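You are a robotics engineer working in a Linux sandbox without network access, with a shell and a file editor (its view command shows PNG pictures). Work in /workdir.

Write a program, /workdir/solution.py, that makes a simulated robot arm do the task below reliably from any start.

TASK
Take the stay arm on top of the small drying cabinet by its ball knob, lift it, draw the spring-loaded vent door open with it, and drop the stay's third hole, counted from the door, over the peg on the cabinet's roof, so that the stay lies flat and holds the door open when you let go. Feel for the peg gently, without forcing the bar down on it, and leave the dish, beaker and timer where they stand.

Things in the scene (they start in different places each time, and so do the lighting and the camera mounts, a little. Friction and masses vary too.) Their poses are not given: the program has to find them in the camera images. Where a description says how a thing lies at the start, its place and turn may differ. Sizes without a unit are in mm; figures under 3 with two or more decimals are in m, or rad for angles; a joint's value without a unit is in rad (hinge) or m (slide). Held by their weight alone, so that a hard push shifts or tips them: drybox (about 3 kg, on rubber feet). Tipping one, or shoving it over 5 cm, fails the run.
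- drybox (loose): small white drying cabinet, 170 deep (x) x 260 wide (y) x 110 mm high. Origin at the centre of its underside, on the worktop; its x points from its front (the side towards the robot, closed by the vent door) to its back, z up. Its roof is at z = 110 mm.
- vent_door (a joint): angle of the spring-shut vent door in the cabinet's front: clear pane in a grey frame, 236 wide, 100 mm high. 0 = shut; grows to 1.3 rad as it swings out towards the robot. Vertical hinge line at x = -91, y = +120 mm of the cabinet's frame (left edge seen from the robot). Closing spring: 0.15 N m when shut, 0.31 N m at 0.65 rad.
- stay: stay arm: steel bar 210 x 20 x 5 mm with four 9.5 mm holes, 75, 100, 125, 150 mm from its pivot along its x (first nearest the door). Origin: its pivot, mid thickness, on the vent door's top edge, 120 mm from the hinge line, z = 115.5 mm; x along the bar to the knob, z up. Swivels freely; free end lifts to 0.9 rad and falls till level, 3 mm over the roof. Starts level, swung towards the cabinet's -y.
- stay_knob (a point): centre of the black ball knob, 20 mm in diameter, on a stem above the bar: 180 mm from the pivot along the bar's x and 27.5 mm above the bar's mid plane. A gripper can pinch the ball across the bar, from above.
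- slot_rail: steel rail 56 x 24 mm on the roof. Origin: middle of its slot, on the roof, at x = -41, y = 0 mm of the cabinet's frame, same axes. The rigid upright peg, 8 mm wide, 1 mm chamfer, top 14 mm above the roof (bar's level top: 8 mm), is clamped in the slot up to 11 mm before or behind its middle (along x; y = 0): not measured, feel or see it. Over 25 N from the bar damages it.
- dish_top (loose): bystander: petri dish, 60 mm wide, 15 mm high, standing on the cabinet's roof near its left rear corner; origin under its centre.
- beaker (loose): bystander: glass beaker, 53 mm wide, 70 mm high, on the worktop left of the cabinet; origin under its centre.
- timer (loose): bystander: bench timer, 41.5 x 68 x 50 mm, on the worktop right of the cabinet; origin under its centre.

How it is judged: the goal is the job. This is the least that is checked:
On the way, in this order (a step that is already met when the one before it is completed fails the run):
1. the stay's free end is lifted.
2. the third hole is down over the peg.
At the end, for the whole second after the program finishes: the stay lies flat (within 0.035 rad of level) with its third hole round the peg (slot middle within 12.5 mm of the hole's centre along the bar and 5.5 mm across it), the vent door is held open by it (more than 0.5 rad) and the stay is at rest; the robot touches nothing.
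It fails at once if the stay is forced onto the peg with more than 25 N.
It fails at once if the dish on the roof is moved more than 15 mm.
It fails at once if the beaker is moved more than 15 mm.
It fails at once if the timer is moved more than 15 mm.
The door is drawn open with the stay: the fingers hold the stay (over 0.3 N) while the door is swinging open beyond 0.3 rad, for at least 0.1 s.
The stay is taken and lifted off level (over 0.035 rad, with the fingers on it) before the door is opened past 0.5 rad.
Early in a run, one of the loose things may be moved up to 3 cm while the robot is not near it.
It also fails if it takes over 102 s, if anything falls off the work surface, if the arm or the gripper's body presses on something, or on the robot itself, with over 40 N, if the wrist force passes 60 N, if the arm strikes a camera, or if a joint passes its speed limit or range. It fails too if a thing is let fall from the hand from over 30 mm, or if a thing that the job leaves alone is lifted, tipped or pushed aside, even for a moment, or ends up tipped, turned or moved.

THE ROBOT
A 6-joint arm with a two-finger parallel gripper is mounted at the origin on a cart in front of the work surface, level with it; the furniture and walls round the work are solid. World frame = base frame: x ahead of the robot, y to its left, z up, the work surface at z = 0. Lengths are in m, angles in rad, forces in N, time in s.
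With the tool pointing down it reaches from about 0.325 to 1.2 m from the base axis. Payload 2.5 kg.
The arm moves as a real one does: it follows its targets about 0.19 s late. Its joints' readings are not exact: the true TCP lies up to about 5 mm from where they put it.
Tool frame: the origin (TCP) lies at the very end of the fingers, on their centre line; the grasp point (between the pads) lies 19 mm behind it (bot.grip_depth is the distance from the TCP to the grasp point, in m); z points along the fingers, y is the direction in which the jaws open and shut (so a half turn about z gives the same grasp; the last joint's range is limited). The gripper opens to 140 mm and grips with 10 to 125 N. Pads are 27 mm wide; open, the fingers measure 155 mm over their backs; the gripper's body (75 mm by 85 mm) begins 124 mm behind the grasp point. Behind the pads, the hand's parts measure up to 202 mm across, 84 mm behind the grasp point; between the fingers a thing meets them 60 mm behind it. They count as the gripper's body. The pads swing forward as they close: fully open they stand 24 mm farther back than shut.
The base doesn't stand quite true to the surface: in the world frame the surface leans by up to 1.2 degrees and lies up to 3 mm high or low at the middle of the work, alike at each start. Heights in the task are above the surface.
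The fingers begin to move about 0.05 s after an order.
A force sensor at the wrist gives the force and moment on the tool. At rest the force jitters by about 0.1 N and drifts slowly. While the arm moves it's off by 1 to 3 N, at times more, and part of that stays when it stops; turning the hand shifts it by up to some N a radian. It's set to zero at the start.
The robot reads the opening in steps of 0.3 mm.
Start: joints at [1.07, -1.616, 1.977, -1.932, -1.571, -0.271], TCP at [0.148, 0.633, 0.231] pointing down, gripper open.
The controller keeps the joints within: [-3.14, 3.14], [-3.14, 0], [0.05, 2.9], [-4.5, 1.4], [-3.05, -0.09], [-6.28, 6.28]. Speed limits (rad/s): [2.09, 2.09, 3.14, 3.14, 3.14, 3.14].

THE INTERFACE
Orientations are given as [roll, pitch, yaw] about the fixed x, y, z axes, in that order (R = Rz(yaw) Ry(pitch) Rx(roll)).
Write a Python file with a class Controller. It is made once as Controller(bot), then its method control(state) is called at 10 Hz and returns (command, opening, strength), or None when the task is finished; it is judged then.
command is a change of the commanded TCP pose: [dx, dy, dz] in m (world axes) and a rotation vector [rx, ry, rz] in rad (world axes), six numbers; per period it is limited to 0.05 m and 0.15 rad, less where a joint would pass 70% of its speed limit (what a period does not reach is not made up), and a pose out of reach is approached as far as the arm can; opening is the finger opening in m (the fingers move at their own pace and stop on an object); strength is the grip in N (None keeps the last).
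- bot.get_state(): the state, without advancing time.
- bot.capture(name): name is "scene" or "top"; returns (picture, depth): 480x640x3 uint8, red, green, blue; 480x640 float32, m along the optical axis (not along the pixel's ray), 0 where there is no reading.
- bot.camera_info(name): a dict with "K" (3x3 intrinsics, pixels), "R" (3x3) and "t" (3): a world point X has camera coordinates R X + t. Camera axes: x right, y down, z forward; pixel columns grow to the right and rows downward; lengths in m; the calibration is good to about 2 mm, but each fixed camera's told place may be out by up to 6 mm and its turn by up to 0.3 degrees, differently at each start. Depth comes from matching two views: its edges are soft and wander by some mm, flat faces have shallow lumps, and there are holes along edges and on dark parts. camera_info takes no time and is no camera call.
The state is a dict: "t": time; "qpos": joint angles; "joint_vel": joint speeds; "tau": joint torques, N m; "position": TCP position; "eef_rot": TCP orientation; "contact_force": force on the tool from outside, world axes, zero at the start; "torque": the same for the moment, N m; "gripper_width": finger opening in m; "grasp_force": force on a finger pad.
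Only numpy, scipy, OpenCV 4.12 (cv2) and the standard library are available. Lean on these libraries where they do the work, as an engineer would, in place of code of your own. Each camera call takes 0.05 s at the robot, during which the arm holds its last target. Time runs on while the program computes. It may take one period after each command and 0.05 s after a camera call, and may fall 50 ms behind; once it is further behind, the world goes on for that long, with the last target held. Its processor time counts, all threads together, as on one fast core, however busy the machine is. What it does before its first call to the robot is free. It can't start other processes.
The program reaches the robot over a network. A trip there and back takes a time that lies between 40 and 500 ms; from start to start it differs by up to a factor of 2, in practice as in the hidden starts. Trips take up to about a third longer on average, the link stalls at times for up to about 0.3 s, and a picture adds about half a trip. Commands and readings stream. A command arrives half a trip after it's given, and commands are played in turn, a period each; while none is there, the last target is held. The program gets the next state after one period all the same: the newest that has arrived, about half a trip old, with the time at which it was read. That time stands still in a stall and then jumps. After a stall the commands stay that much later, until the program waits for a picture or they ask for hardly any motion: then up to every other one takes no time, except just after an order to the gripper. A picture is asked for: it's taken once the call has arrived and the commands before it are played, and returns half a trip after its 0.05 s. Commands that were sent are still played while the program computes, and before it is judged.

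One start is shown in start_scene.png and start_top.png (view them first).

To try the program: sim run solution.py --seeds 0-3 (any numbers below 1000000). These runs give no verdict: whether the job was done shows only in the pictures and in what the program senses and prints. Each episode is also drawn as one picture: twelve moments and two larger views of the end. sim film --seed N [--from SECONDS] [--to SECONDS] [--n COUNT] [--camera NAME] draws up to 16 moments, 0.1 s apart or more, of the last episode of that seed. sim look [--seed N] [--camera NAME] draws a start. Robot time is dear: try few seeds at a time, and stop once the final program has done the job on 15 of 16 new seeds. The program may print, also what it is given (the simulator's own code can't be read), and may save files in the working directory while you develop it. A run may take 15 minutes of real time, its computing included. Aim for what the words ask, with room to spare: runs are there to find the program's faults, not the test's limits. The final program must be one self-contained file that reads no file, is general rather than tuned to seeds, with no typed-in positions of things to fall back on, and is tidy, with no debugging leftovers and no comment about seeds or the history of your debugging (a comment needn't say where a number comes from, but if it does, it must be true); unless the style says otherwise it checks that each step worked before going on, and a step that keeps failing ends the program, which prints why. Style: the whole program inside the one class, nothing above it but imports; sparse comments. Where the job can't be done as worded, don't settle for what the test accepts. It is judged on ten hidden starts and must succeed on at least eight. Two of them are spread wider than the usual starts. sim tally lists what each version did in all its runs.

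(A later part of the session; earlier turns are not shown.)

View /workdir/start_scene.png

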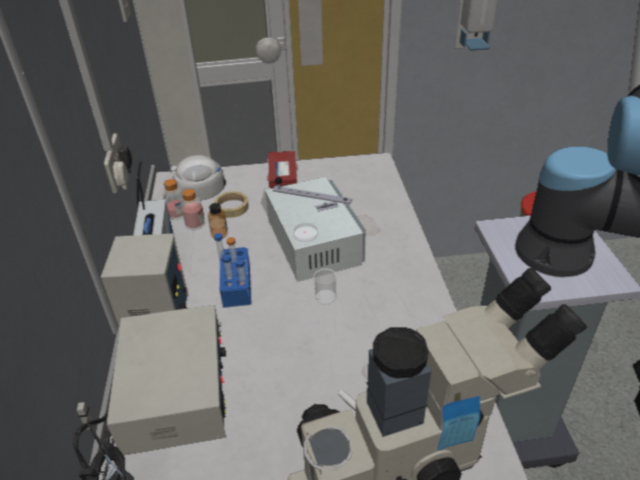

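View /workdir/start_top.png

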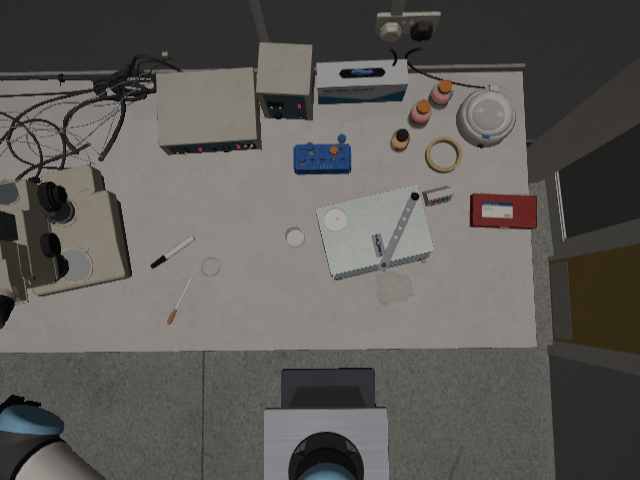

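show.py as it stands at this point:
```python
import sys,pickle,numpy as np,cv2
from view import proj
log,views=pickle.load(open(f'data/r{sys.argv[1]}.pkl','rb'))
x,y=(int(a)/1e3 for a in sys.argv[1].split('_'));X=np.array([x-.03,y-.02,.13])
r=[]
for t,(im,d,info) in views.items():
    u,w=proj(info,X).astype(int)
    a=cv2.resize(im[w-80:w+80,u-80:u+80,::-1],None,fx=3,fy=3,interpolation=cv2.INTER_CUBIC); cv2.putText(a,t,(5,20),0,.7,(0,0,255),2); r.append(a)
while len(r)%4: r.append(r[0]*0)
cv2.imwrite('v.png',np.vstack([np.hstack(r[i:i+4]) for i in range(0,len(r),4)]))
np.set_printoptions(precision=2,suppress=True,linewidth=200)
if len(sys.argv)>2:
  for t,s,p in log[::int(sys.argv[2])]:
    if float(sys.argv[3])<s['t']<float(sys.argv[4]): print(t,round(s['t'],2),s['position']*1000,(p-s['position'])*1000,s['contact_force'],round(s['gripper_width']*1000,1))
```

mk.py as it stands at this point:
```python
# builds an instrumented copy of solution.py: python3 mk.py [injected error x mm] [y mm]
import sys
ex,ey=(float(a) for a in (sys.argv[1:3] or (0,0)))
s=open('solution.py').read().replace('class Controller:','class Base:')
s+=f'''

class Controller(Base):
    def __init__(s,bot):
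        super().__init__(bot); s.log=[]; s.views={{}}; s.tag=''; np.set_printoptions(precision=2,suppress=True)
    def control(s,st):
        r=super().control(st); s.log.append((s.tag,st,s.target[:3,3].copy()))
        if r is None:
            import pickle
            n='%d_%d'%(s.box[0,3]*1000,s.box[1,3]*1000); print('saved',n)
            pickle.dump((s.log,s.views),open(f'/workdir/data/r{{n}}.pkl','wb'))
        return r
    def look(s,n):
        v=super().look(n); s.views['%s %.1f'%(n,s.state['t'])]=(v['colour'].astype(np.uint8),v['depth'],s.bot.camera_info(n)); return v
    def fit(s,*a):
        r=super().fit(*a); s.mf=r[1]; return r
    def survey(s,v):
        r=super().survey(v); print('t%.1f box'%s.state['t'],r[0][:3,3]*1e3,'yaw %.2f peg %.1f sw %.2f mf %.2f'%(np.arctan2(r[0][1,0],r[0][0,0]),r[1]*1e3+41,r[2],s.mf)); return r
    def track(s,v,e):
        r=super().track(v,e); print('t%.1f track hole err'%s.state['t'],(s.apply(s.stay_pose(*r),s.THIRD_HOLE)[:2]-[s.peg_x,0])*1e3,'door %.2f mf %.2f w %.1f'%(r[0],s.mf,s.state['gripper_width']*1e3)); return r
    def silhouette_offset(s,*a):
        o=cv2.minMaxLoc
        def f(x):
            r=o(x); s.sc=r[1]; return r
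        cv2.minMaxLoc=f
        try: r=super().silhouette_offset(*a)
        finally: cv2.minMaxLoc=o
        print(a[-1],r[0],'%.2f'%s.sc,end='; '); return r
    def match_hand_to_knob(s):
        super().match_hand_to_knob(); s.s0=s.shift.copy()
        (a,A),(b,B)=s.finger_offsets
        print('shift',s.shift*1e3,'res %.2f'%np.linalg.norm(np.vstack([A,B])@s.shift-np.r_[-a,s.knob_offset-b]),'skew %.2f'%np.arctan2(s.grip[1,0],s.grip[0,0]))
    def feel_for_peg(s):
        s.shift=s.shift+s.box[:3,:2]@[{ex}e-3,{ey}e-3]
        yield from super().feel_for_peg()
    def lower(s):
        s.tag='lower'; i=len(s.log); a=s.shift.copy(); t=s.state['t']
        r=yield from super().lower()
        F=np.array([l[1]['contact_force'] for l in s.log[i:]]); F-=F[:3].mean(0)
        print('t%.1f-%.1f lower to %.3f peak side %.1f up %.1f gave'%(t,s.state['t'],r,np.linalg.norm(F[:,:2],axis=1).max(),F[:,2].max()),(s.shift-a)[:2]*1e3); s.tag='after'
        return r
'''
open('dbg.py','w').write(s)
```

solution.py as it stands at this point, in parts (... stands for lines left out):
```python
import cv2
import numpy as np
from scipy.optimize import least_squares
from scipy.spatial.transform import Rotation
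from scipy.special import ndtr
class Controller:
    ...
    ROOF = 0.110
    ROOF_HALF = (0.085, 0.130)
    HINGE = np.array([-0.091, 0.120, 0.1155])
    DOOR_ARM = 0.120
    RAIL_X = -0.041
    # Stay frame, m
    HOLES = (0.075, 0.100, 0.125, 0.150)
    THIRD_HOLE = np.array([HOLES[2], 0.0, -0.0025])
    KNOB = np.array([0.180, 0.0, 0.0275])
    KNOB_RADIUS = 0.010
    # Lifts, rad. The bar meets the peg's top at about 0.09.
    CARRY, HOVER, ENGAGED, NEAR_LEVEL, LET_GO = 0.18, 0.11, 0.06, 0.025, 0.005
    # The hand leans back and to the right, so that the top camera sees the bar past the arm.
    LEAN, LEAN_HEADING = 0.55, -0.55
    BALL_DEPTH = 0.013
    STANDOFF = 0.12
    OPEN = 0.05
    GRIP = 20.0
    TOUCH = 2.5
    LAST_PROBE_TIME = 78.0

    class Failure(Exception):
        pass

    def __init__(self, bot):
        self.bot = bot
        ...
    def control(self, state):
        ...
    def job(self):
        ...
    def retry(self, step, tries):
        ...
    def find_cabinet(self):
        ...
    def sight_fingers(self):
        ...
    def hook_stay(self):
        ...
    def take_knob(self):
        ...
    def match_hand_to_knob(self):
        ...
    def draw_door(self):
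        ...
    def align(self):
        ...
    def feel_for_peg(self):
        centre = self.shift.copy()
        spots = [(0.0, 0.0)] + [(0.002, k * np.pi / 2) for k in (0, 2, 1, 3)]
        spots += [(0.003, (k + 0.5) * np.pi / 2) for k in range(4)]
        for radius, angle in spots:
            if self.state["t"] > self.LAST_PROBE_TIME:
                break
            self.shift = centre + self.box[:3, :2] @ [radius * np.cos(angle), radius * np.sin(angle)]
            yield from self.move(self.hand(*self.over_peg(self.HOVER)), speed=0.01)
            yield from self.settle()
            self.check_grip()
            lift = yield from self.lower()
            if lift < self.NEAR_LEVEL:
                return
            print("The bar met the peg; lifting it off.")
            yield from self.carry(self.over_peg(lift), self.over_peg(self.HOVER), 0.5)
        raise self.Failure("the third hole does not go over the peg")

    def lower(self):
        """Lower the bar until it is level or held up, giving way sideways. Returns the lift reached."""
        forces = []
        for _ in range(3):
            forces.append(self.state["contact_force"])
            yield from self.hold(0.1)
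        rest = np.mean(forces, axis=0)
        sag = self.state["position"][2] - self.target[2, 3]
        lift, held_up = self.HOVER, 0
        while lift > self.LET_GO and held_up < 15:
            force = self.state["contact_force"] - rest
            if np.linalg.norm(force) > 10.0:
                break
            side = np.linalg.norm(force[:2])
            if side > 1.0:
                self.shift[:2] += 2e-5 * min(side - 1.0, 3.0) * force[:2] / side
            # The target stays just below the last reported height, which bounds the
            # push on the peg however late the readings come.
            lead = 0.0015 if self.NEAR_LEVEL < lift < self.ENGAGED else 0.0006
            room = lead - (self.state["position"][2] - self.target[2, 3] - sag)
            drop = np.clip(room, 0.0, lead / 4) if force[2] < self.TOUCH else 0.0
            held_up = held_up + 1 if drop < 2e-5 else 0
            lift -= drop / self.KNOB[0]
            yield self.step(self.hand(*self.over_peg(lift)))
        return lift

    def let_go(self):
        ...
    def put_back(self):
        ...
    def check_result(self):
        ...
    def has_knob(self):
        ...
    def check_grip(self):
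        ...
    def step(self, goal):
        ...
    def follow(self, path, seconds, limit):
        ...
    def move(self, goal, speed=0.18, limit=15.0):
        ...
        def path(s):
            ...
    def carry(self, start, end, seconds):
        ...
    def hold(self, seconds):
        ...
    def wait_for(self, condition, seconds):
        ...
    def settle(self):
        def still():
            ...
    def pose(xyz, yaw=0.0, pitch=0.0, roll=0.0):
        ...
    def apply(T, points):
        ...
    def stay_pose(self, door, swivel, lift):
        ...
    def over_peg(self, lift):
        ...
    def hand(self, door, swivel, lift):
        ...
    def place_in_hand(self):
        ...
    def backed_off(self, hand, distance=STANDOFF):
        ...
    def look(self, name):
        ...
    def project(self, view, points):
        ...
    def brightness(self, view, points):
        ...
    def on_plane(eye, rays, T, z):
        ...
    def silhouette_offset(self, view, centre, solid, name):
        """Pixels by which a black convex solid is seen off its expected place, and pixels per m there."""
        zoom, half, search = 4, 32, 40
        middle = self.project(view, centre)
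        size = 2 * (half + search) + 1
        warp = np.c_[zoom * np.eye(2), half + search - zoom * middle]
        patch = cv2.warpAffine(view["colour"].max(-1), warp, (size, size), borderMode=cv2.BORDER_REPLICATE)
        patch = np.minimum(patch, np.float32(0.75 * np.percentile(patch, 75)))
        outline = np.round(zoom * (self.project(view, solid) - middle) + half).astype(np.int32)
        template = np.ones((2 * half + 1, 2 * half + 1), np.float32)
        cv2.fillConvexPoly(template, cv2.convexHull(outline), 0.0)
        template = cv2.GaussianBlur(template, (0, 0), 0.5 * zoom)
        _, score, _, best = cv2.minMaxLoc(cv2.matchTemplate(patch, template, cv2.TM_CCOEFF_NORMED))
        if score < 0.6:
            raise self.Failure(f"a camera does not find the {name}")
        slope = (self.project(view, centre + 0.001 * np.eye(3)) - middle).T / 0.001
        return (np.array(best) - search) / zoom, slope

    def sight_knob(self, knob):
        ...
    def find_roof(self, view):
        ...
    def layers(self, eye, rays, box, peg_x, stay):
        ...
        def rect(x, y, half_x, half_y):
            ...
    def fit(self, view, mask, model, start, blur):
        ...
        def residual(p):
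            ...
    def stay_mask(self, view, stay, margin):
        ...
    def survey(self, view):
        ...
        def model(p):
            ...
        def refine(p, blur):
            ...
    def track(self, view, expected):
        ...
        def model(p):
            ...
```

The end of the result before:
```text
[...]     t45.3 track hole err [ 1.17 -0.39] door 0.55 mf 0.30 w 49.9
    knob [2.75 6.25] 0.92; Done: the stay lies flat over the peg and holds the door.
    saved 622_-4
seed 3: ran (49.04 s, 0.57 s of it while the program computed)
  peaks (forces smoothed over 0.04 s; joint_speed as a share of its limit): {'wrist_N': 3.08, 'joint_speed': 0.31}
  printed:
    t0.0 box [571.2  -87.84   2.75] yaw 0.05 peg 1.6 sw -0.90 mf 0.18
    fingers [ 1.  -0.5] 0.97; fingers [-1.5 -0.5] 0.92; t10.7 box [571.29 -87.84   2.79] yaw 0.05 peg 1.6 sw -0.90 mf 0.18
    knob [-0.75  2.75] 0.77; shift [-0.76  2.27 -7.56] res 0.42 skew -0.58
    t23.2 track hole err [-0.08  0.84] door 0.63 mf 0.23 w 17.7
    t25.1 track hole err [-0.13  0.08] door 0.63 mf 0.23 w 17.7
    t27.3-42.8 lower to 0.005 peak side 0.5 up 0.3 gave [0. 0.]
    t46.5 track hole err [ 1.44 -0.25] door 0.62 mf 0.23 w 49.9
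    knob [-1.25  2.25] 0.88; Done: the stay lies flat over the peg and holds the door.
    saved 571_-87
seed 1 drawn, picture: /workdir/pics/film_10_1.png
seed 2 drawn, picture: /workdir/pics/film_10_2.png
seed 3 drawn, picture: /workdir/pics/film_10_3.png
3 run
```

```bash
cd /workdir; python3 show.py 571_-87
```

View /workdir/v.png

View /workdir/pics/film_10_1.png

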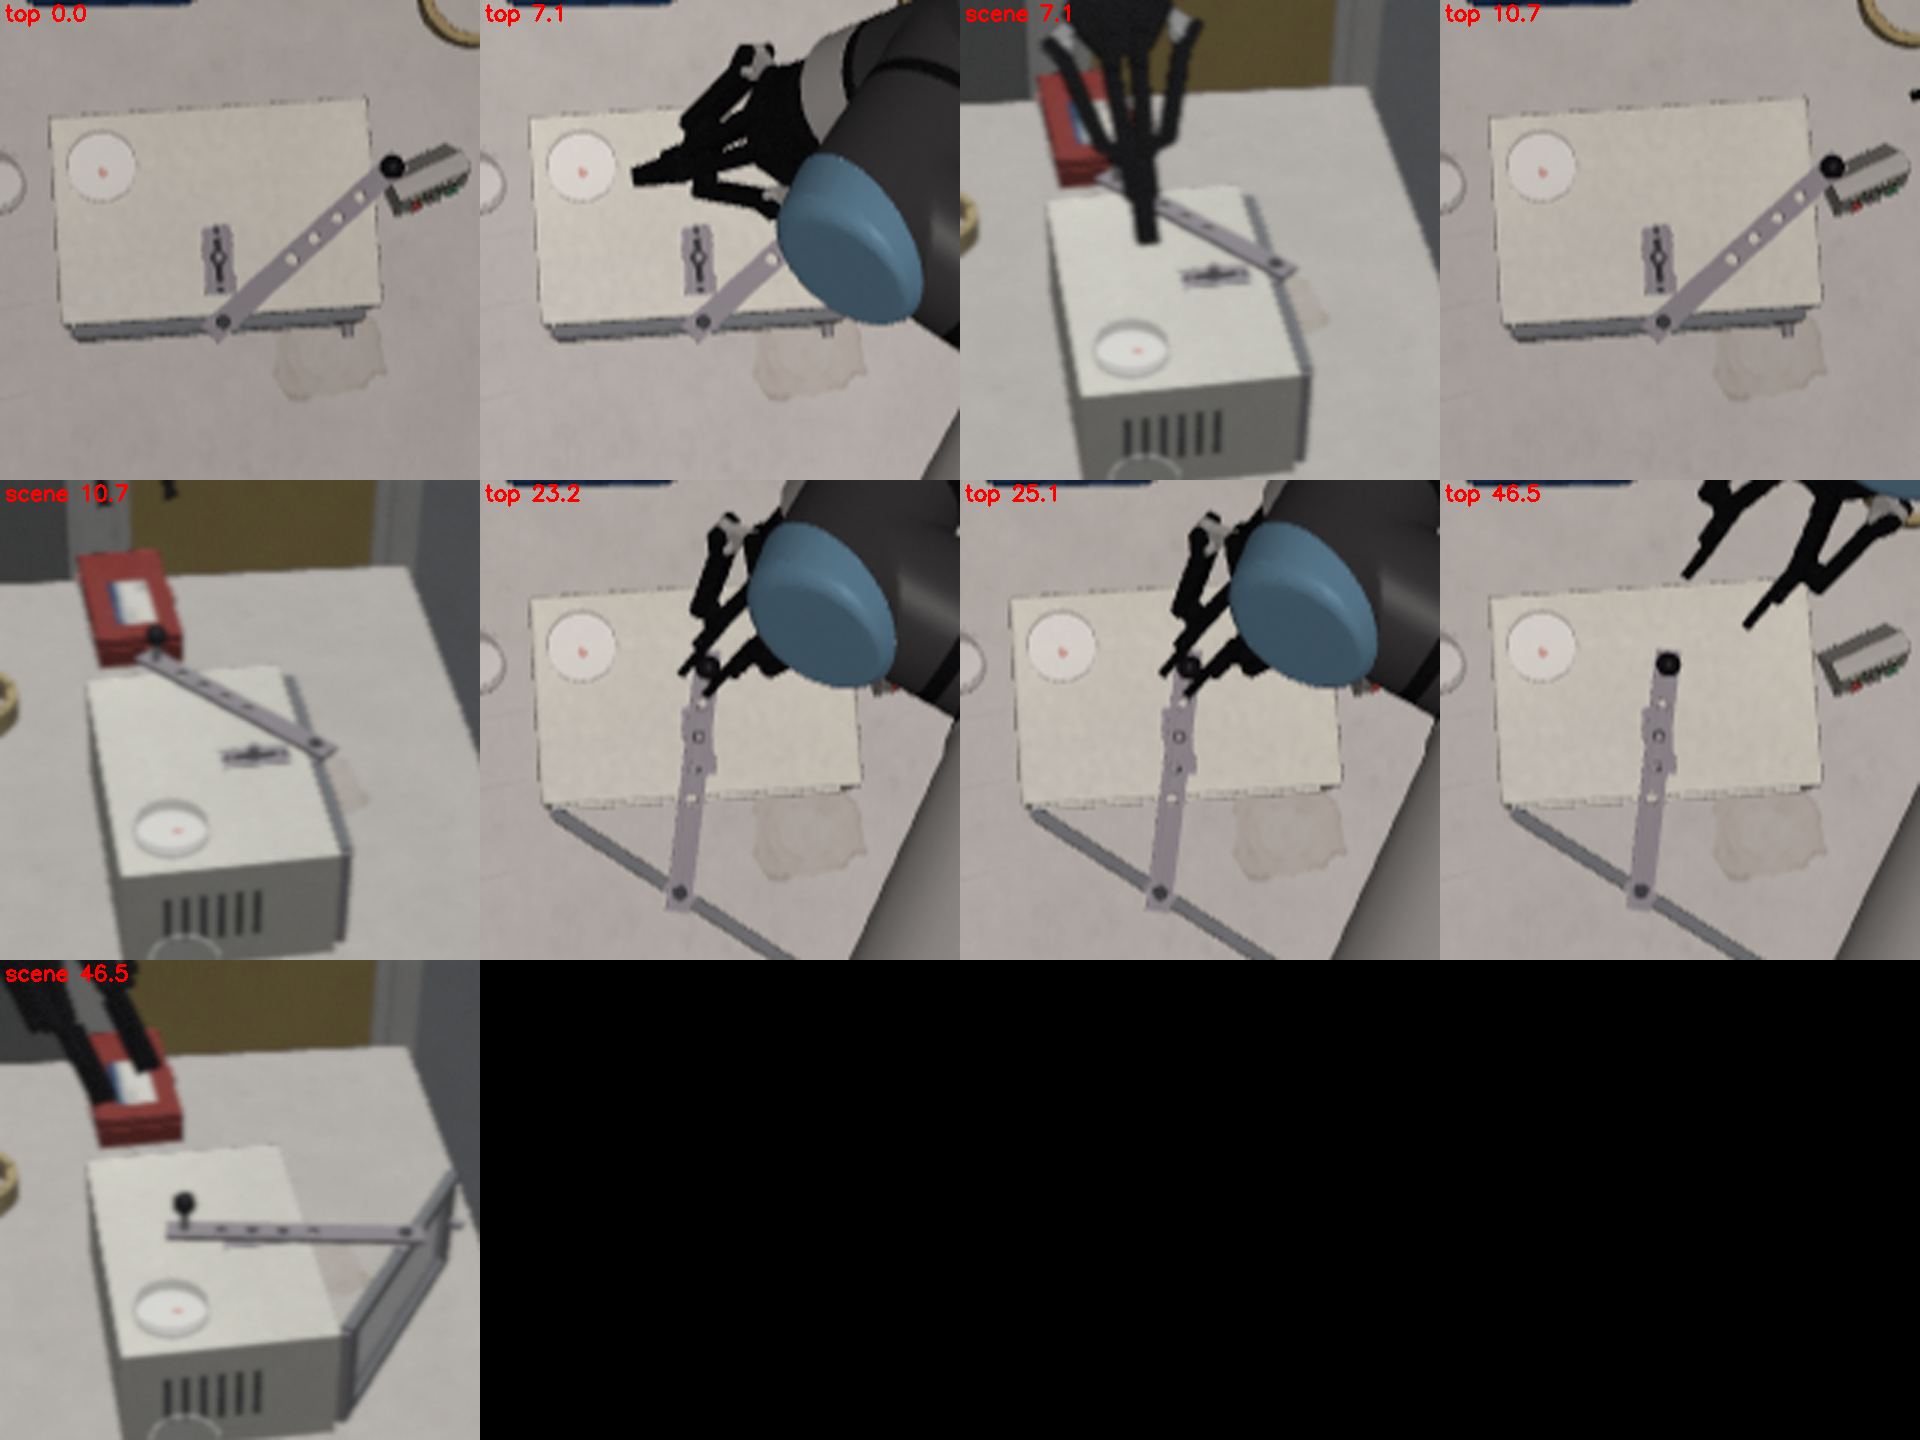

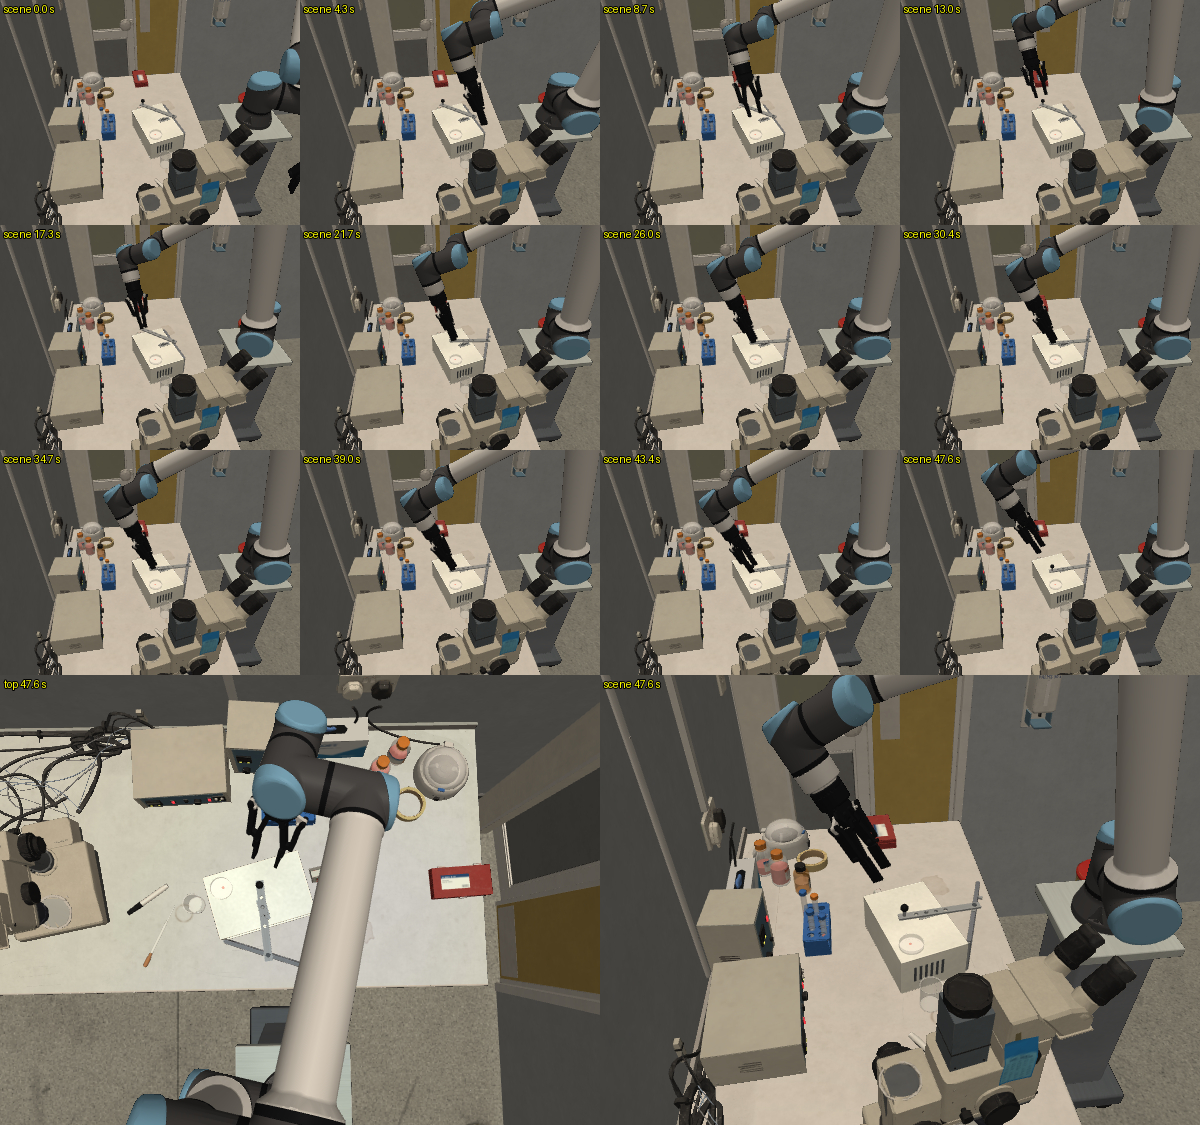

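```bash
cd /workdir; python3 - <<'E'
s=open('solution.py').read()
s=s.replace('''        patch = cv2.warpAffine(view["colour"].max(-1), warp, (size, size), borderMode=cv2.BORDER_REPLICATE)
''','''        patch = cv2.warpAffine(view["colour"], warp, (size, size), borderMode=cv2.BORDER_REPLICATE)
        # Colour counts as brightness, so that dark coloured things behind are not taken for black.
        patch = patch.max(-1) + 1.5 * np.ptp(patch, axis=-1)
''')
open('solution.py','w').write(s)
E
python3 mk.py 1.2 1.2; cp dbg.py dbgA.py; python3 mk.py 3.0 0; sim run dbgA.py --seeds 3; python3 show.py 571_-87 3 27 42; sim run dbg.py --seeds 5
```

```text
seed 3: ran (48.47 s, 0.57 s of it while the program computed)
  peaks (forces smoothed over 0.04 s; joint_speed as a share of its limit): {'wrist_N': 3.03, 'joint_speed': 0.31}
  printed:
    t0.0 box [571.2  -87.84   2.75] yaw 0.05 peg 1.6 sw -0.90 mf 0.18
    fingers [ 1.  -0.5] 0.97; fingers [-1.5 -0.5] 0.92; t10.7 box [571.29 -87.84   2.79] yaw 0.05 peg 1.6 sw -0.90 mf 0.18
    knob [-1.  3.] 0.86; shift [-0.42  2.2  -8.34] res 0.28 skew -0.58
    t23.2 track hole err [-0.08  0.93] door 0.63 mf 0.24 w 17.7
    t25.1 track hole err [-0.05  0.07] door 0.63 mf 0.24 w 17.7
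    t27.5-42.2 lower to 0.005 peak side 1.5 up 0.4 gave [-0.11 -0.03]
    t45.9 track hole err [1.45 0.07] door 0.62 mf 0.23 w 49.9
    knob [-1.25  2.25] 0.87; Done: the stay lies flat over the peg and holds the door.
    saved 571_-87
seed 3 drawn, picture: /workdir/pics/film_11_3.png
1 run
 27.18 [578.73 -89.63 145.61] [-0.17  0.3  -0.11] [ 2.64 -1.2  -0.29] 17.7
lower 27.51 [578.86 -89.48 145.63] [-0.3   0.16 -0.13] [ 2.53 -1.12 -0.22] 17.7
lower 27.79 [578.86 -89.46 145.61] [-0.28  0.12 -0.26] [ 2.49 -1.23 -0.2 ] 17.7
lower 28.11 [578.85 -89.45 145.61] [-0.21  0.1  -0.68] [ 2.53 -1.27 -0.24] 17.7
lower 28.4 [578.89 -89.47 145.47] [-0.22  0.12 -0.72] [ 2.58 -1.28 -0.21] 17.7
lower 28.68 [578.95 -89.48 145.1 ] [-0.23  0.11 -0.72] [ 2.54 -1.21 -0.36] 17.7
lower 29.01 [578.99 -89.51 144.87] [-0.24  0.14 -0.71] [ 2.73 -1.23 -0.29] 17.7
lower 29.29 [579.04 -89.51 144.53] [-0.24  0.12 -0.72] [ 2.57 -1.21 -0.17] 17.7
lower 29.59 [579.08 -89.53 144.29] [-0.24  0.14 -0.72] [ 2.68 -1.19 -0.13] 17.7
lower 29.88 [579.11 -89.52 143.95] [-0.23  0.11 -0.72] [ 2.88 -1.2  -0.07] 17.7
lower 30.2 [579.16 -89.56 143.67] [-0.23  0.14 -0.71] [ 2.56 -1.33 -0.09] 17.7
lower 30.5 [579.2  -89.56 143.37] [-0.24  0.13 -0.71] [ 2.58 -1.23 -0.28] 17.7
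lower 30.77 [579.24 -89.56 143.12] [-0.24  0.12 -0.72] [ 2.57 -1.39  0.01] 17.7
lower 31.1 [579.27 -89.57 142.78] [-0.22  0.12 -0.71] [ 2.51 -1.29 -0.09] 17.7
lower 31.4 [579.31 -89.6  142.5 ] [-0.22  0.14 -0.71] [ 2.47 -1.13 -0.01] 17.7
lower 31.65 [579.35 -89.59 142.24] [-0.22  0.13 -0.72] [ 2.41 -1.15  0.09] 17.7
lower 31.98 [579.38 -89.61 141.92] [-0.21  0.14 -0.72] [ 2.47 -1.26 -0.12] 17.7
lower 32.3 [579.45 -89.63 141.63] [-0.23  0.14 -0.72] [ 2.45 -1.19 -0.01] 17.7
lower 32.6 [579.48 -89.61 141.29] [-0.22  0.11 -0.72] [ 2.39 -1.47 -0.14] 17.7
lower 32.88 [579.51 -89.62 141.03] [-0.21  0.11 -0.72] [ 2.25 -1.37 -0.23] 17.7
lower 33.2 [579.57 -89.65 140.72] [-0.23  0.13 -0.72] [ 2.2  -1.24 -0.11] 17.7
lower 33.48 [579.57 -89.66 140.46] [-0.2   0.13 -0.72] [ 2.38 -1.31 -0.03] 17.7
lower 33.79 [579.63 -89.67 140.11] [-0.21  0.13 -0.71] [ 2.31 -1.28 -0.24] 17.7
lower 34.09 [579.67 -89.67 139.86] [-0.21  0.13 -0.72] [ 2.23 -1.37 -0.21] 17.7
lower 34.4 [579.7  -89.68 139.52] [-0.2   0.12 -0.71] [ 2.2  -1.34 -0.3 ] 17.7
lower 34.69 [579.75 -89.69 139.25] [-0.21  0.13 -0.72] [ 2.27 -1.35 -0.2 ] 17.7
lower 34.98 [579.78 -89.71 138.93] [-0.19  0.13 -0.72] [ 2.51 -1.27 -0.13] 17.7
lower 35.3 [579.83 -89.7  138.64] [-0.2   0.11 -0.72] [ 2.23 -1.22 -0.1 ] 17.7
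lower 35.6 [579.85 -89.72 138.31] [-0.18  0.12 -0.71] [ 2.05 -1.38 -0.18] 17.7
lower 35.91 [579.9  -89.73 138.02] [-0.19  0.13 -0.72] [ 2.27 -1.17 -0.1 ] 17.7
lower 36.2 [579.93 -89.74 137.7 ] [-0.18  0.12 -0.71] [ 2.22 -1.16 -0.13] 17.7
lower 36.51 [579.98 -89.75 137.4 ] [-0.16  0.12 -0.97] [ 2.05 -1.38 -0.23] 17.7
lower 36.81 [580.01 -89.75 137.07] [-0.05  0.09 -1.61] [ 2.   -1.35 -0.14] 17.7
lower 37.11 [580.08 -89.76 136.47] [-0.05  0.09 -1.61] [ 2.27 -1.54 -0.19] 17.7
lower 37.41 [580.2 -89.8 135.6] [-0.05  0.1  -1.61] [ 2.1  -1.28  0.01] 17.7
lower 37.67 [580.25 -89.81 135.05] [-0.04  0.1  -1.61] [ 2.06 -1.34 -0.09] 17.7
lower 38.0 [580.35 -89.82 134.15] [-0.03  0.09 -1.61] [ 1.69 -1.35 -0.25] 17.7
lower 38.28 [580.44 -89.85 133.56] [-0.04  0.1  -1.61] [ 1.6  -1.61 -0.03] 17.7
lower 38.59 [580.51 -89.87 132.68] [-0.01  0.1  -1.61] [ 1.55 -1.62 -0.26] 17.7
lower 38.89 [580.59 -89.87 132.03] [-0.04  0.08 -1.39] [ 1.1  -1.69 -0.01] 17.7
lower 39.19 [580.66 -89.89 131.16] [-0.12  0.1  -0.66] [ 1.25 -1.49 -0.07] 17.7
lower 39.51 [580.73 -89.93 130.71] [-0.14  0.12 -0.64] [ 1.59 -1.46 -0.08] 17.7
lower 39.8 [580.75 -89.94 130.55] [-0.13  0.13 -0.72] [ 1.49 -1.53 -0.14] 17.7
lower 40.06 [580.79 -89.95 130.21] [-0.14  0.13 -0.72] [ 1.44 -1.49 -0.26] 17.7
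lower 40.4 [580.82 -89.94 129.88] [-0.14  0.11 -0.72] [ 1.41 -1.46 -0.15] 17.7
lower 40.7 [580.84 -89.95 129.56] [-0.14  0.11 -0.72] [ 1.24 -1.55 -0.12] 17.7
lower 40.98 [580.87 -89.96 129.25] [-0.13  0.11 -0.72] [ 1.47 -1.4  -0.07] 17.7
lower 41.31 [580.89 -89.95 128.89] [-0.12  0.1  -0.72] [ 1.56 -1.48 -0.09] 17.7
lower 41.6 [580.93 -89.98 128.6 ] [-0.13  0.11 -0.72] [ 1.64 -1.34 -0.28] 17.7
lower 41.9 [580.96 -89.98 128.25] [-0.13  0.11 -0.72] [ 1.35 -1.55 -0.18] 17.7
seed 5: ran (63.37 s, 0.95 s of it while the program computed)
  peaks (forces smoothed over 0.04 s; joint_speed as a share of its limit): {'wrist_N': 5.55, 'joint_speed': 0.27}
  printed:
    t0.0 box [573.1   46.91  -6.56] yaw -0.13 peg 8.5 sw -0.79 mf 0.19
    fingers [-1.   -0.25] 0.98; fingers [-1.25 -2.  ] 0.92; t10.6 box [573.1  46.9  -6.4] yaw -0.13 peg 8.5 sw -0.79 mf 0.19
    knob [-2. -3.] 0.91; shift [ 0.39 -2.6   0.53] res 0.65 skew -0.20
    t23.2 track hole err [0.32 0.6 ] door 0.57 mf 0.23 w 17.7
    t25.1 track hole err [-0.01  0.19] door 0.57 mf 0.24 w 17.7
    t27.8-32.7 lower to 0.094 peak side 1.1 up 4.8 gave [-0.01  0.  ]
    The bar met the peg; lifting it off.
    t34.6-39.2 lower to 0.095 peak side 1.6 up 5.5 gave [-0.1   0.01]
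    The bar met the peg; lifting it off.
    t41.2-56.7 lower to 0.005 peak side 1.9 up 0.1 gave [-0.45  0.11]
    t60.5 track hole err [ 0.51 -0.41] door 0.57 mf 0.24 w 49.9
    knob [-1.75 -3.25] 0.90; Done: the stay lies flat over the peg and holds the door.
    saved 573_46
seed 5 drawn, picture: /workdir/pics/film_12_5.png
1 run
```

```bash
cd /workdir; python3 - <<'E'
s=open('solution.py').read()
s=s.replace("0.18, 0.11, 0.06, 0.025, 0.005","0.18, 0.125, 0.06, 0.025, 0.005").replace("LAST_PROBE_TIME = 78.0","LAST_PROBE_TIME = 70.0")
s=s.replace('''        centre = self.shift.copy()
''','''        centre, clear = self.shift.copy(), self.HOVER
''')
s=s.replace('''            yield from self.move(self.hand(*self.over_peg(self.HOVER)), speed=0.01)
            yield from self.settle()
            self.check_grip()
            lift = yield from self.lower()
''','''            yield from self.move(self.hand(*self.over_peg(clear)), speed=0.01)
            yield from self.settle()
            self.check_grip()
            lift = yield from self.lower(clear)
''')
s=s.replace('''            yield from self.carry(self.over_peg(lift), self.over_peg(self.HOVER), 0.5)
''','''            clear = max(lift + 0.015, self.HOVER - 0.015)
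            yield from self.carry(self.over_peg(lift), self.over_peg(clear), 0.5)
''')
s=s.replace("def lower(self):","def lower(self, lift):").replace("lift, held_up = self.HOVER, 0","held_up = 0")
open('solution.py','w').write(s)
m=open('mk.py').read().replace("def lower(s):","def lower(s,l0):").replace("super().lower()","super().lower(l0)")
open('mk.py','w').write(m)
E
python3 mk.py 0 9; sim run dbg.py --seeds 4
```

```text
seed 4: ran (84.56 s, 0.59 s of it while the program computed)
  peaks (forces smoothed over 0.04 s; joint_speed as a share of its limit): {'wrist_N': 6.01, 'joint_speed': 0.3}
  printed:
    t0.0 box [511.31  11.95  -1.68] yaw -0.25 peg -0.6 sw -0.70 mf 0.24
    fingers [-2.75  1.75] 0.97; fingers [ 1.5  -1.75] 0.94; t10.2 box [511.36  11.92  -1.61] yaw -0.25 peg -0.6 sw -0.70 mf 0.24
    knob [-1.   -2.25] 0.92; shift [ 4.4  -6.25 -3.13] res 0.19 skew -0.10
    t22.7 track hole err [0.37 0.8 ] door 0.65 mf 0.26 w 17.7
    t24.6 track hole err [ 0.04 -0.07] door 0.65 mf 0.26 w 17.7
    t27.8-35.5 lower to 0.090 peak side 1.7 up 5.1 gave [-0.1   0.05]
    The bar met the peg; lifting it off.
    t37.3-42.6 lower to 0.091 peak side 1.4 up 6.0 gave [-0.05  0.03]
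    The bar met the peg; lifting it off.
    t44.6-50.4 lower to 0.088 peak side 1.7 up 6.0 gave [-0.12  0.05]
    The bar met the peg; lifting it off.
    t52.3-58.0 lower to 0.089 peak side 1.5 up 5.9 gave [-0.08  0.05]
    The bar met the peg; lifting it off.
    t60.1-65.6 lower to 0.089 peak side 1.3 up 5.5 gave [-0.05  0.01]
    The bar met the peg; lifting it off.
    t67.7-72.9 lower to 0.091 peak side 1.4 up 5.3 gave [-0.05  0.03]
    The bar met the peg; lifting it off.
    Putting the stay back: the third hole does not go over the peg.
    Trying again: the third hole does not go over the peg.
    Stopped: there is no time left for another try.
    saved 511_11
seed 4 drawn, picture: /workdir/pics/film_13_4.png
1 run
```

```bash
cd /workdir; sim run solution.py --seeds 100-107
```

```text
seed 100: ran (46.78 s, 0.67 s of it while the program computed)
  peaks (forces smoothed over 0.04 s; joint_speed as a share of its limit): {'wrist_N': 2.92, 'joint_speed': 0.28}
  printed:
    Done: the stay lies flat over the peg and holds the door.
seed 101: ran (49.28 s, 0.64 s of it while the program computed)
  peaks (forces smoothed over 0.04 s; joint_speed as a share of its limit): {'wrist_N': 2.86, 'joint_speed': 0.29}
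  printed:
    Done: the stay lies flat over the peg and holds the door.
seed 102: ran (50.53 s, 0.77 s of it while the program computed)
  peaks (forces smoothed over 0.04 s; joint_speed as a share of its limit): {'wrist_N': 3.17, 'joint_speed': 0.29}
  printed:
    Done: the stay lies flat over the peg and holds the door.
seed 103: ran (49.28 s, 0.63 s of it while the program computed)
  peaks (forces smoothed over 0.04 s; joint_speed as a share of its limit): {'wrist_N': 2.94, 'joint_speed': 0.3}
  printed:
    Done: the stay lies flat over the peg and holds the door.
seed 104: ran (45.77 s, 0.62 s of it while the program computed)
  peaks (forces smoothed over 0.04 s; joint_speed as a share of its limit): {'wrist_N': 3.12, 'joint_speed': 0.24}
  printed:
    Done: the stay lies flat over the peg and holds the door.
seed 105: ran (46.04 s, 0.72 s of it while the program computed)
  peaks (forces smoothed over 0.04 s; joint_speed as a share of its limit): {'wrist_N': 3.29, 'joint_speed': 0.26}
  printed:
    Done: the stay lies flat over the peg and holds the door.
seed 106: ran (50.41 s, 0.65 s of it while the program computed)
  peaks (forces smoothed over 0.04 s; joint_speed as a share of its limit): {'wrist_N': 3.3, 'joint_speed': 0.33}
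  printed:
    Done: the stay lies flat over the peg and holds the door.
seed 107: ran (48.3 s, 1.01 s of it while the program computed)
  peaks (forces smoothed over 0.04 s; joint_speed as a share of its limit): {'wrist_N': 2.92, 'joint_speed': 0.32}
  printed:
    Done: the stay lies flat over the peg and holds the door.
seed 100 drawn, picture: /workdir/pics/film_21_100.png
seed 101 drawn, picture: /workdir/pics/film_21_101.png
seed 102 drawn, picture: /workdir/pics/film_21_102.png
seed 103 drawn, picture: /workdir/pics/film_21_103.png
seed 104 drawn, picture: /workdir/pics/film_21_104.png
seed 105 drawn, picture: /workdir/pics/film_21_105.png
seed 106 drawn, picture: /workdir/pics/film_21_106.png
seed 107 drawn, picture: /workdir/pics/film_21_107.png
8 run
```

```bash
cd /workdir; sim run solution.py --seeds 108-115; python3 - <<'E'
import cv2,glob,numpy as np
for k,rng in enumerate((range(100,108),range(108,116))):
    r=[]
    for s in rng:
        a=cv2.imread(glob.glob(f'pics/film_*_{s}.png')[0])
        t=np.hstack([a[675+150:675+370,170:430],a[675+130:675+350,600+200:600+460]])
        f=cv2.resize(a[65:175,100:230],None,fx=2,fy=2)
        t=cv2.resize(np.hstack([f,t]),None,fx=1.25,fy=1.25,interpolation=cv2.INTER_CUBIC); cv2.putText(t,str(s),(5,20),0,.7,(0,0,255),2); r.append(t)
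    cv2.imwrite(f'e{k}.png',np.vstack([np.hstack(r[i:i+2]) for i in range(0,8,2)]))
E
sim tally
```

View /workdir/e0.png

View /workdir/e1.png

```text
seed 108: ran (45.23 s, 0.68 s of it while the program computed)
  peaks (forces smoothed over 0.04 s; joint_speed as a share of its limit): {'wrist_N': 2.86, 'joint_speed': 0.31}
  printed:
    Done: the stay lies flat over the peg and holds the door.
seed 109: ran (47.47 s, 0.53 s of it while the program computed)
  peaks (forces smoothed over 0.04 s; joint_speed as a share of its limit): {'wrist_N': 3.35, 'joint_speed': 0.28}
  printed:
    Done: the stay lies flat over the peg and holds the door.
seed 110: ran (49.28 s, 0.81 s of it while the program computed)
  peaks (forces smoothed over 0.04 s; joint_speed as a share of its limit): {'wrist_N': 3.14, 'joint_speed': 0.3}
  printed:
    Done: the stay lies flat over the peg and holds the door.
seed 111: ran (47.18 s, 0.81 s of it while the program computed)
  peaks (forces smoothed over 0.04 s; joint_speed as a share of its limit): {'wrist_N': 3.08, 'joint_speed': 0.33}
  printed:
    Done: the stay lies flat over the peg and holds the door.
seed 112: ran (44.06 s, 0.64 s of it while the program computed)
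  peaks (forces smoothed over 0.04 s; joint_speed as a share of its limit): {'wrist_N': 3.42, 'joint_speed': 0.27}
  printed:
    Done: the stay lies flat over the peg and holds the door.
seed 113: ran (45.03 s, 0.43 s of it while the program computed)
  peaks (forces smoothed over 0.04 s; joint_speed as a share of its limit): {'wrist_N': 3.31, 'joint_speed': 0.28}
  printed:
    Done: the stay lies flat over the peg and holds the door.
seed 114: ran (48.32 s, 0.55 s of it while the program computed)
  peaks (forces smoothed over 0.04 s; joint_speed as a share of its limit): {'wrist_N': 3.41, 'joint_speed': 0.26}
  printed:
    Done: the stay lies flat over the peg and holds the door.
seed 115: ran (53.28 s, 0.68 s of it while the program computed)
  peaks (forces smoothed over 0.04 s; joint_speed as a share of its limit): {'wrist_N': 3.38, 'joint_speed': 0.27}
  printed:
    Done: the stay lies flat over the peg and holds the door.
seed 108 drawn, picture: /workdir/pics/film_29_108.png
seed 109 drawn, picture: /workdir/pics/film_29_109.png
seed 110 drawn, picture: /workdir/pics/film_29_110.png
seed 111 drawn, picture: /workdir/pics/film_29_111.png
seed 112 drawn, picture: /workdir/pics/film_29_112.png
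seed 113 drawn, picture: /workdir/pics/film_29_113.png
seed 114 drawn, picture: /workdir/pics/film_29_114.png
seed 115 drawn, picture: /workdir/pics/film_29_115.png
8 run
version 1, grab.py: 6 runs, on seeds 0-5; peak wrist force 0 N, highest fall 0 mm, largest shift of a thing to be left alone 0 mm
version 2, p1.py: 1 runs, on seeds 0; peak wrist force 4 N, highest fall 0 mm, largest shift of a thing to be left alone 0 mm
version 3, dbg.py: 3 runs, on seeds 1-3; peak wrist force 3 N, highest fall 0 mm, largest shift of a thing to be left alone 0 mm
version 4, dbgA.py: 1 runs, on seeds 3; peak wrist force 3 N, highest fall 0 mm, largest shift of a thing to be left alone 0 mm
version 5, dbg.py: 1 runs, on seeds 5; peak wrist force 6 N, highest fall 0 mm, largest shift of a thing to be left alone 0 mm
version 6, dbg.py: 1 runs, on seeds 4; peak wrist force 6 N, highest fall 0 mm, largest shift of a thing to be left alone 0 mm
version 7, solution.py as it stands: 16 runs, on seeds 100-115; peak wrist force 3 N, highest fall 0 mm, largest shift of a thing to be left alone 0 mm
```

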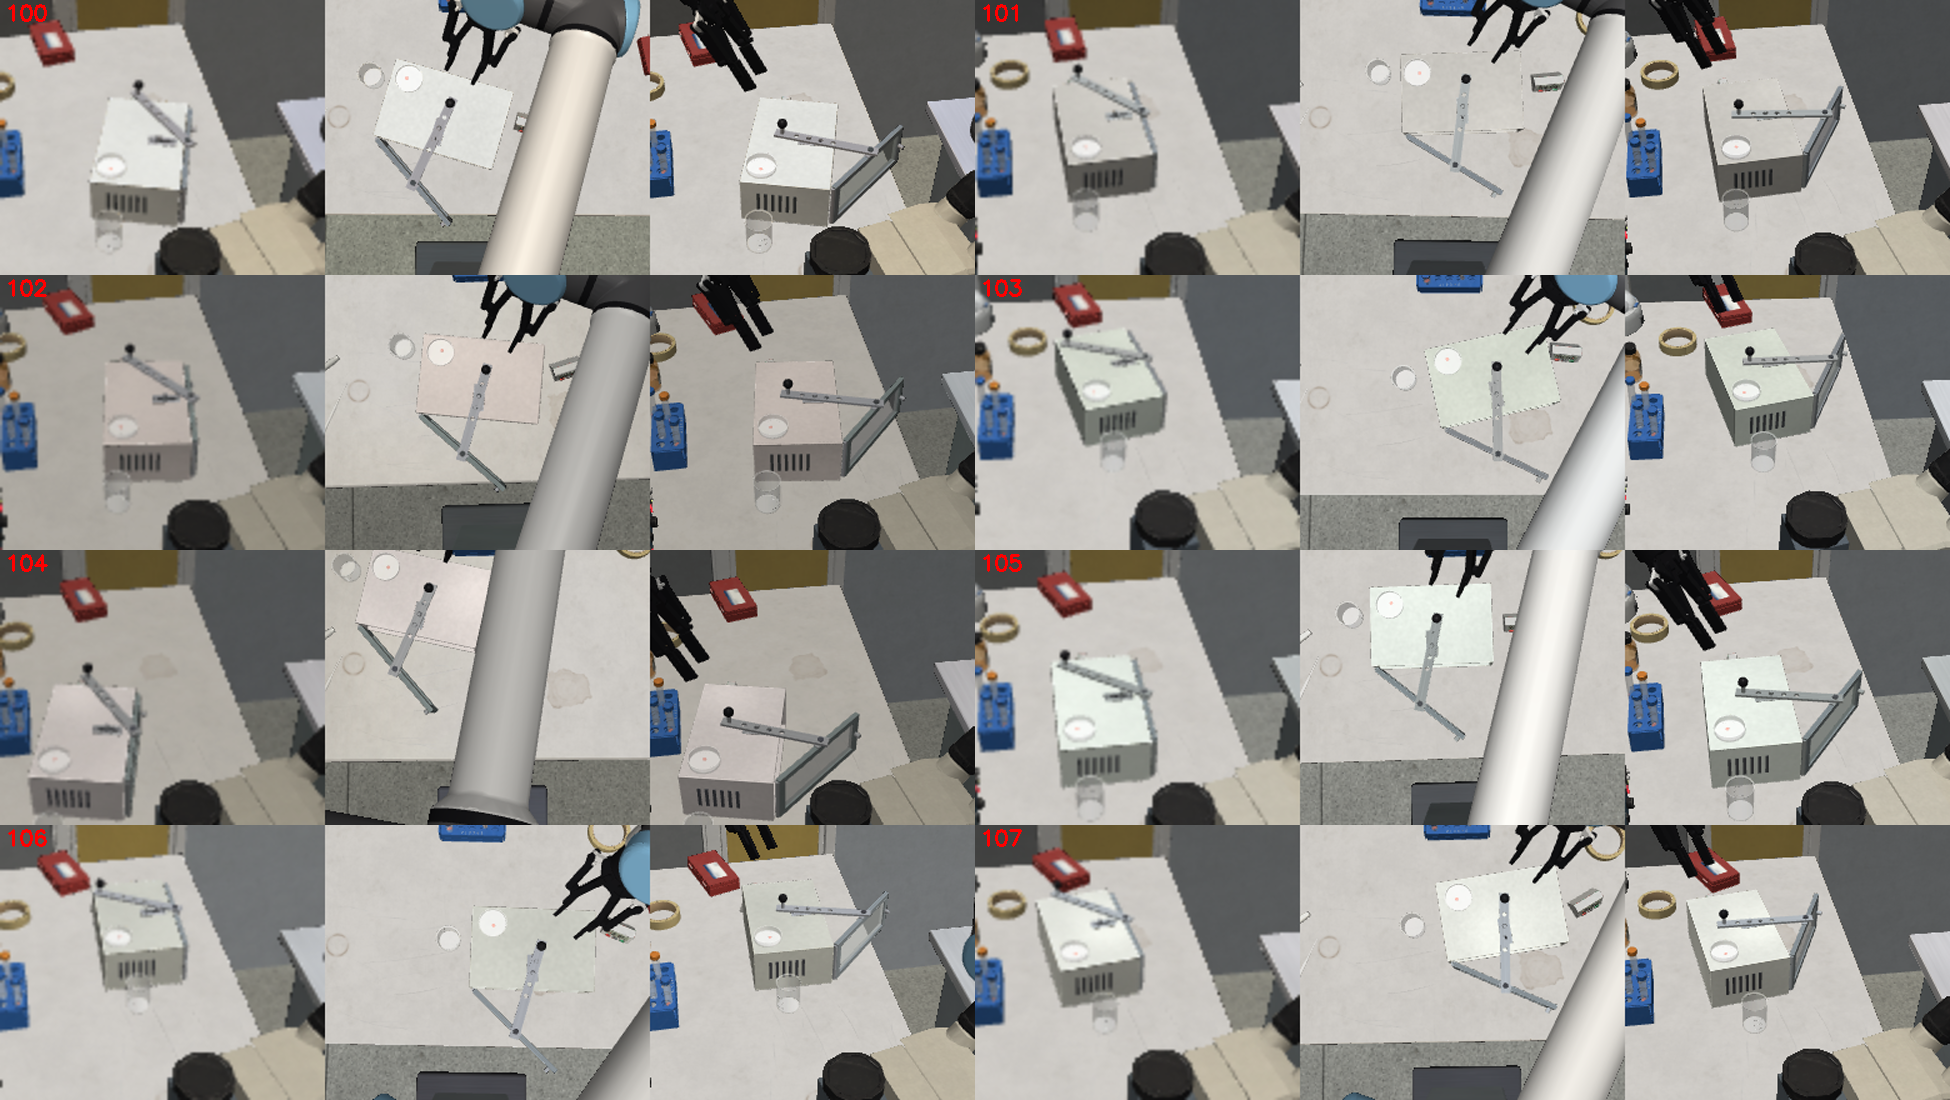

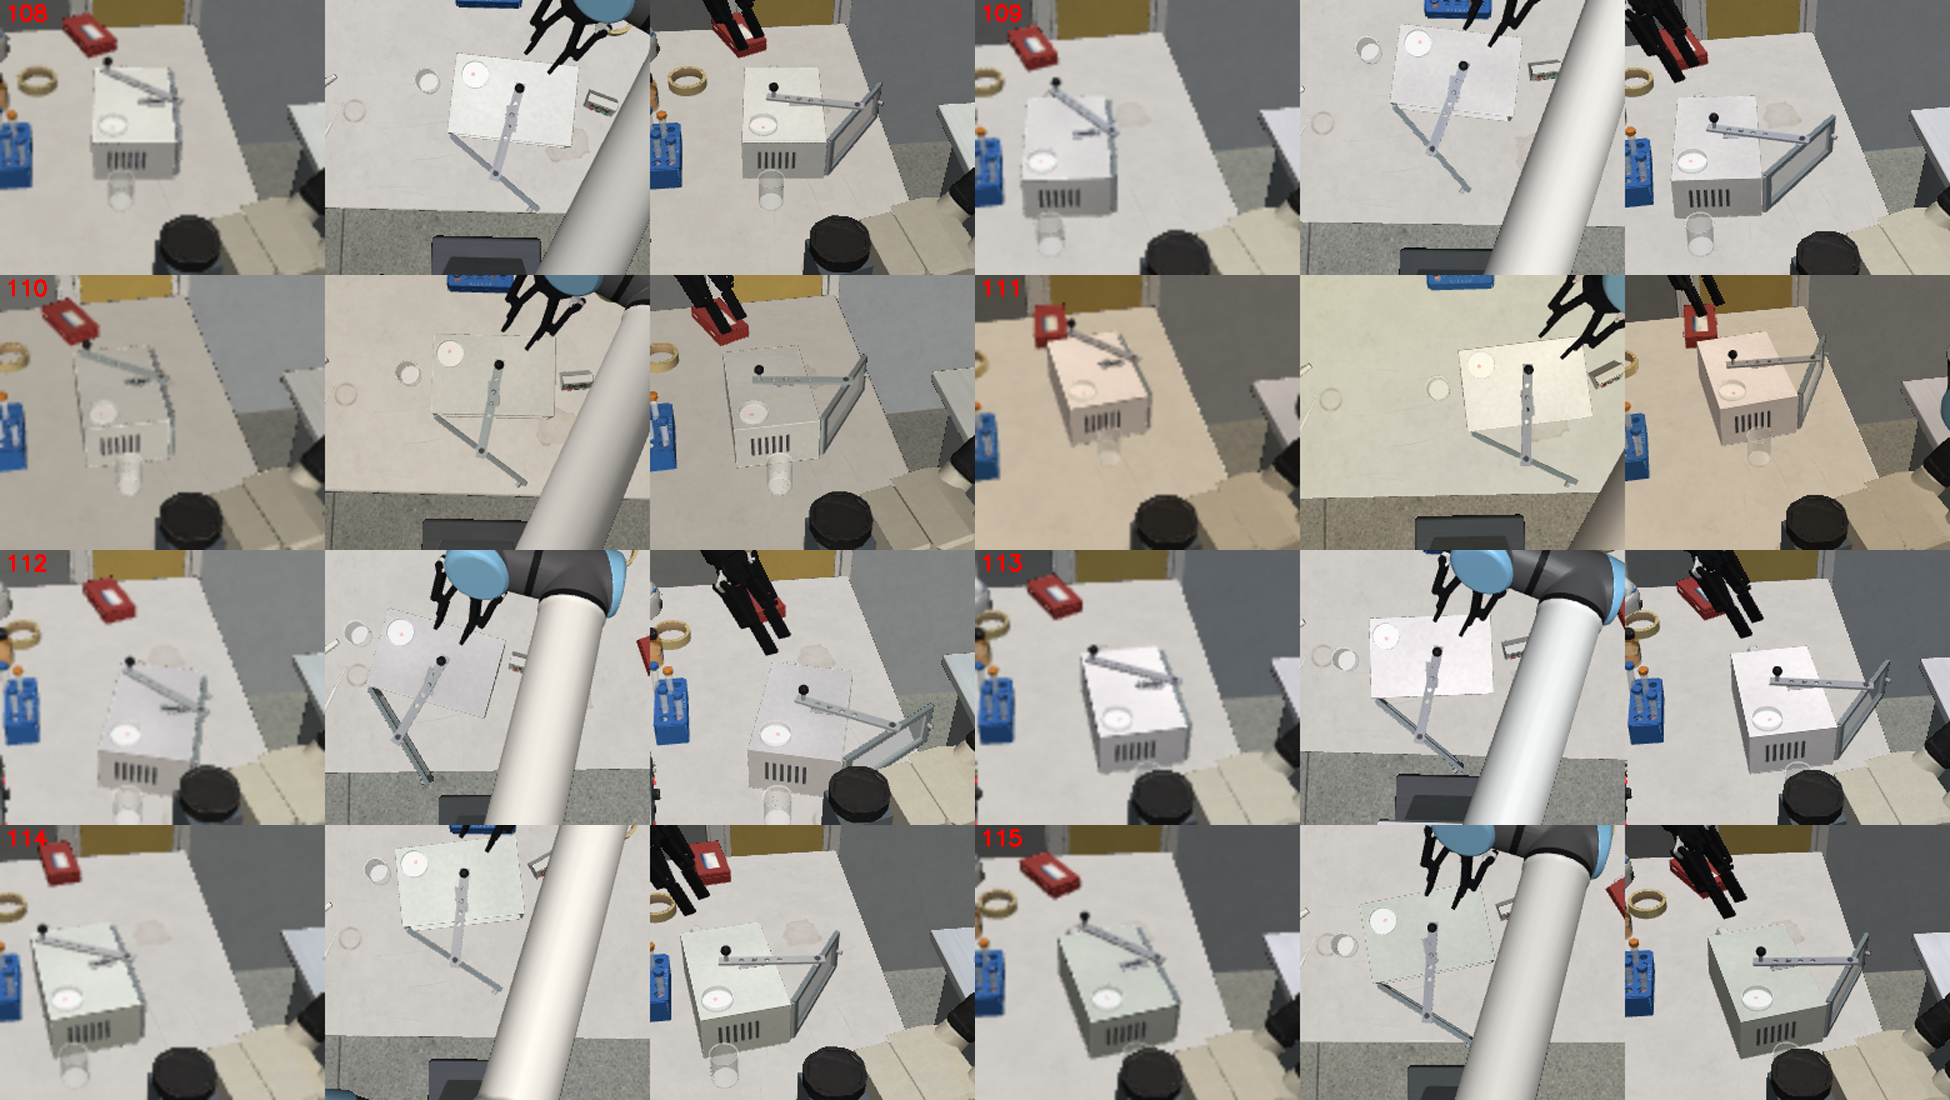

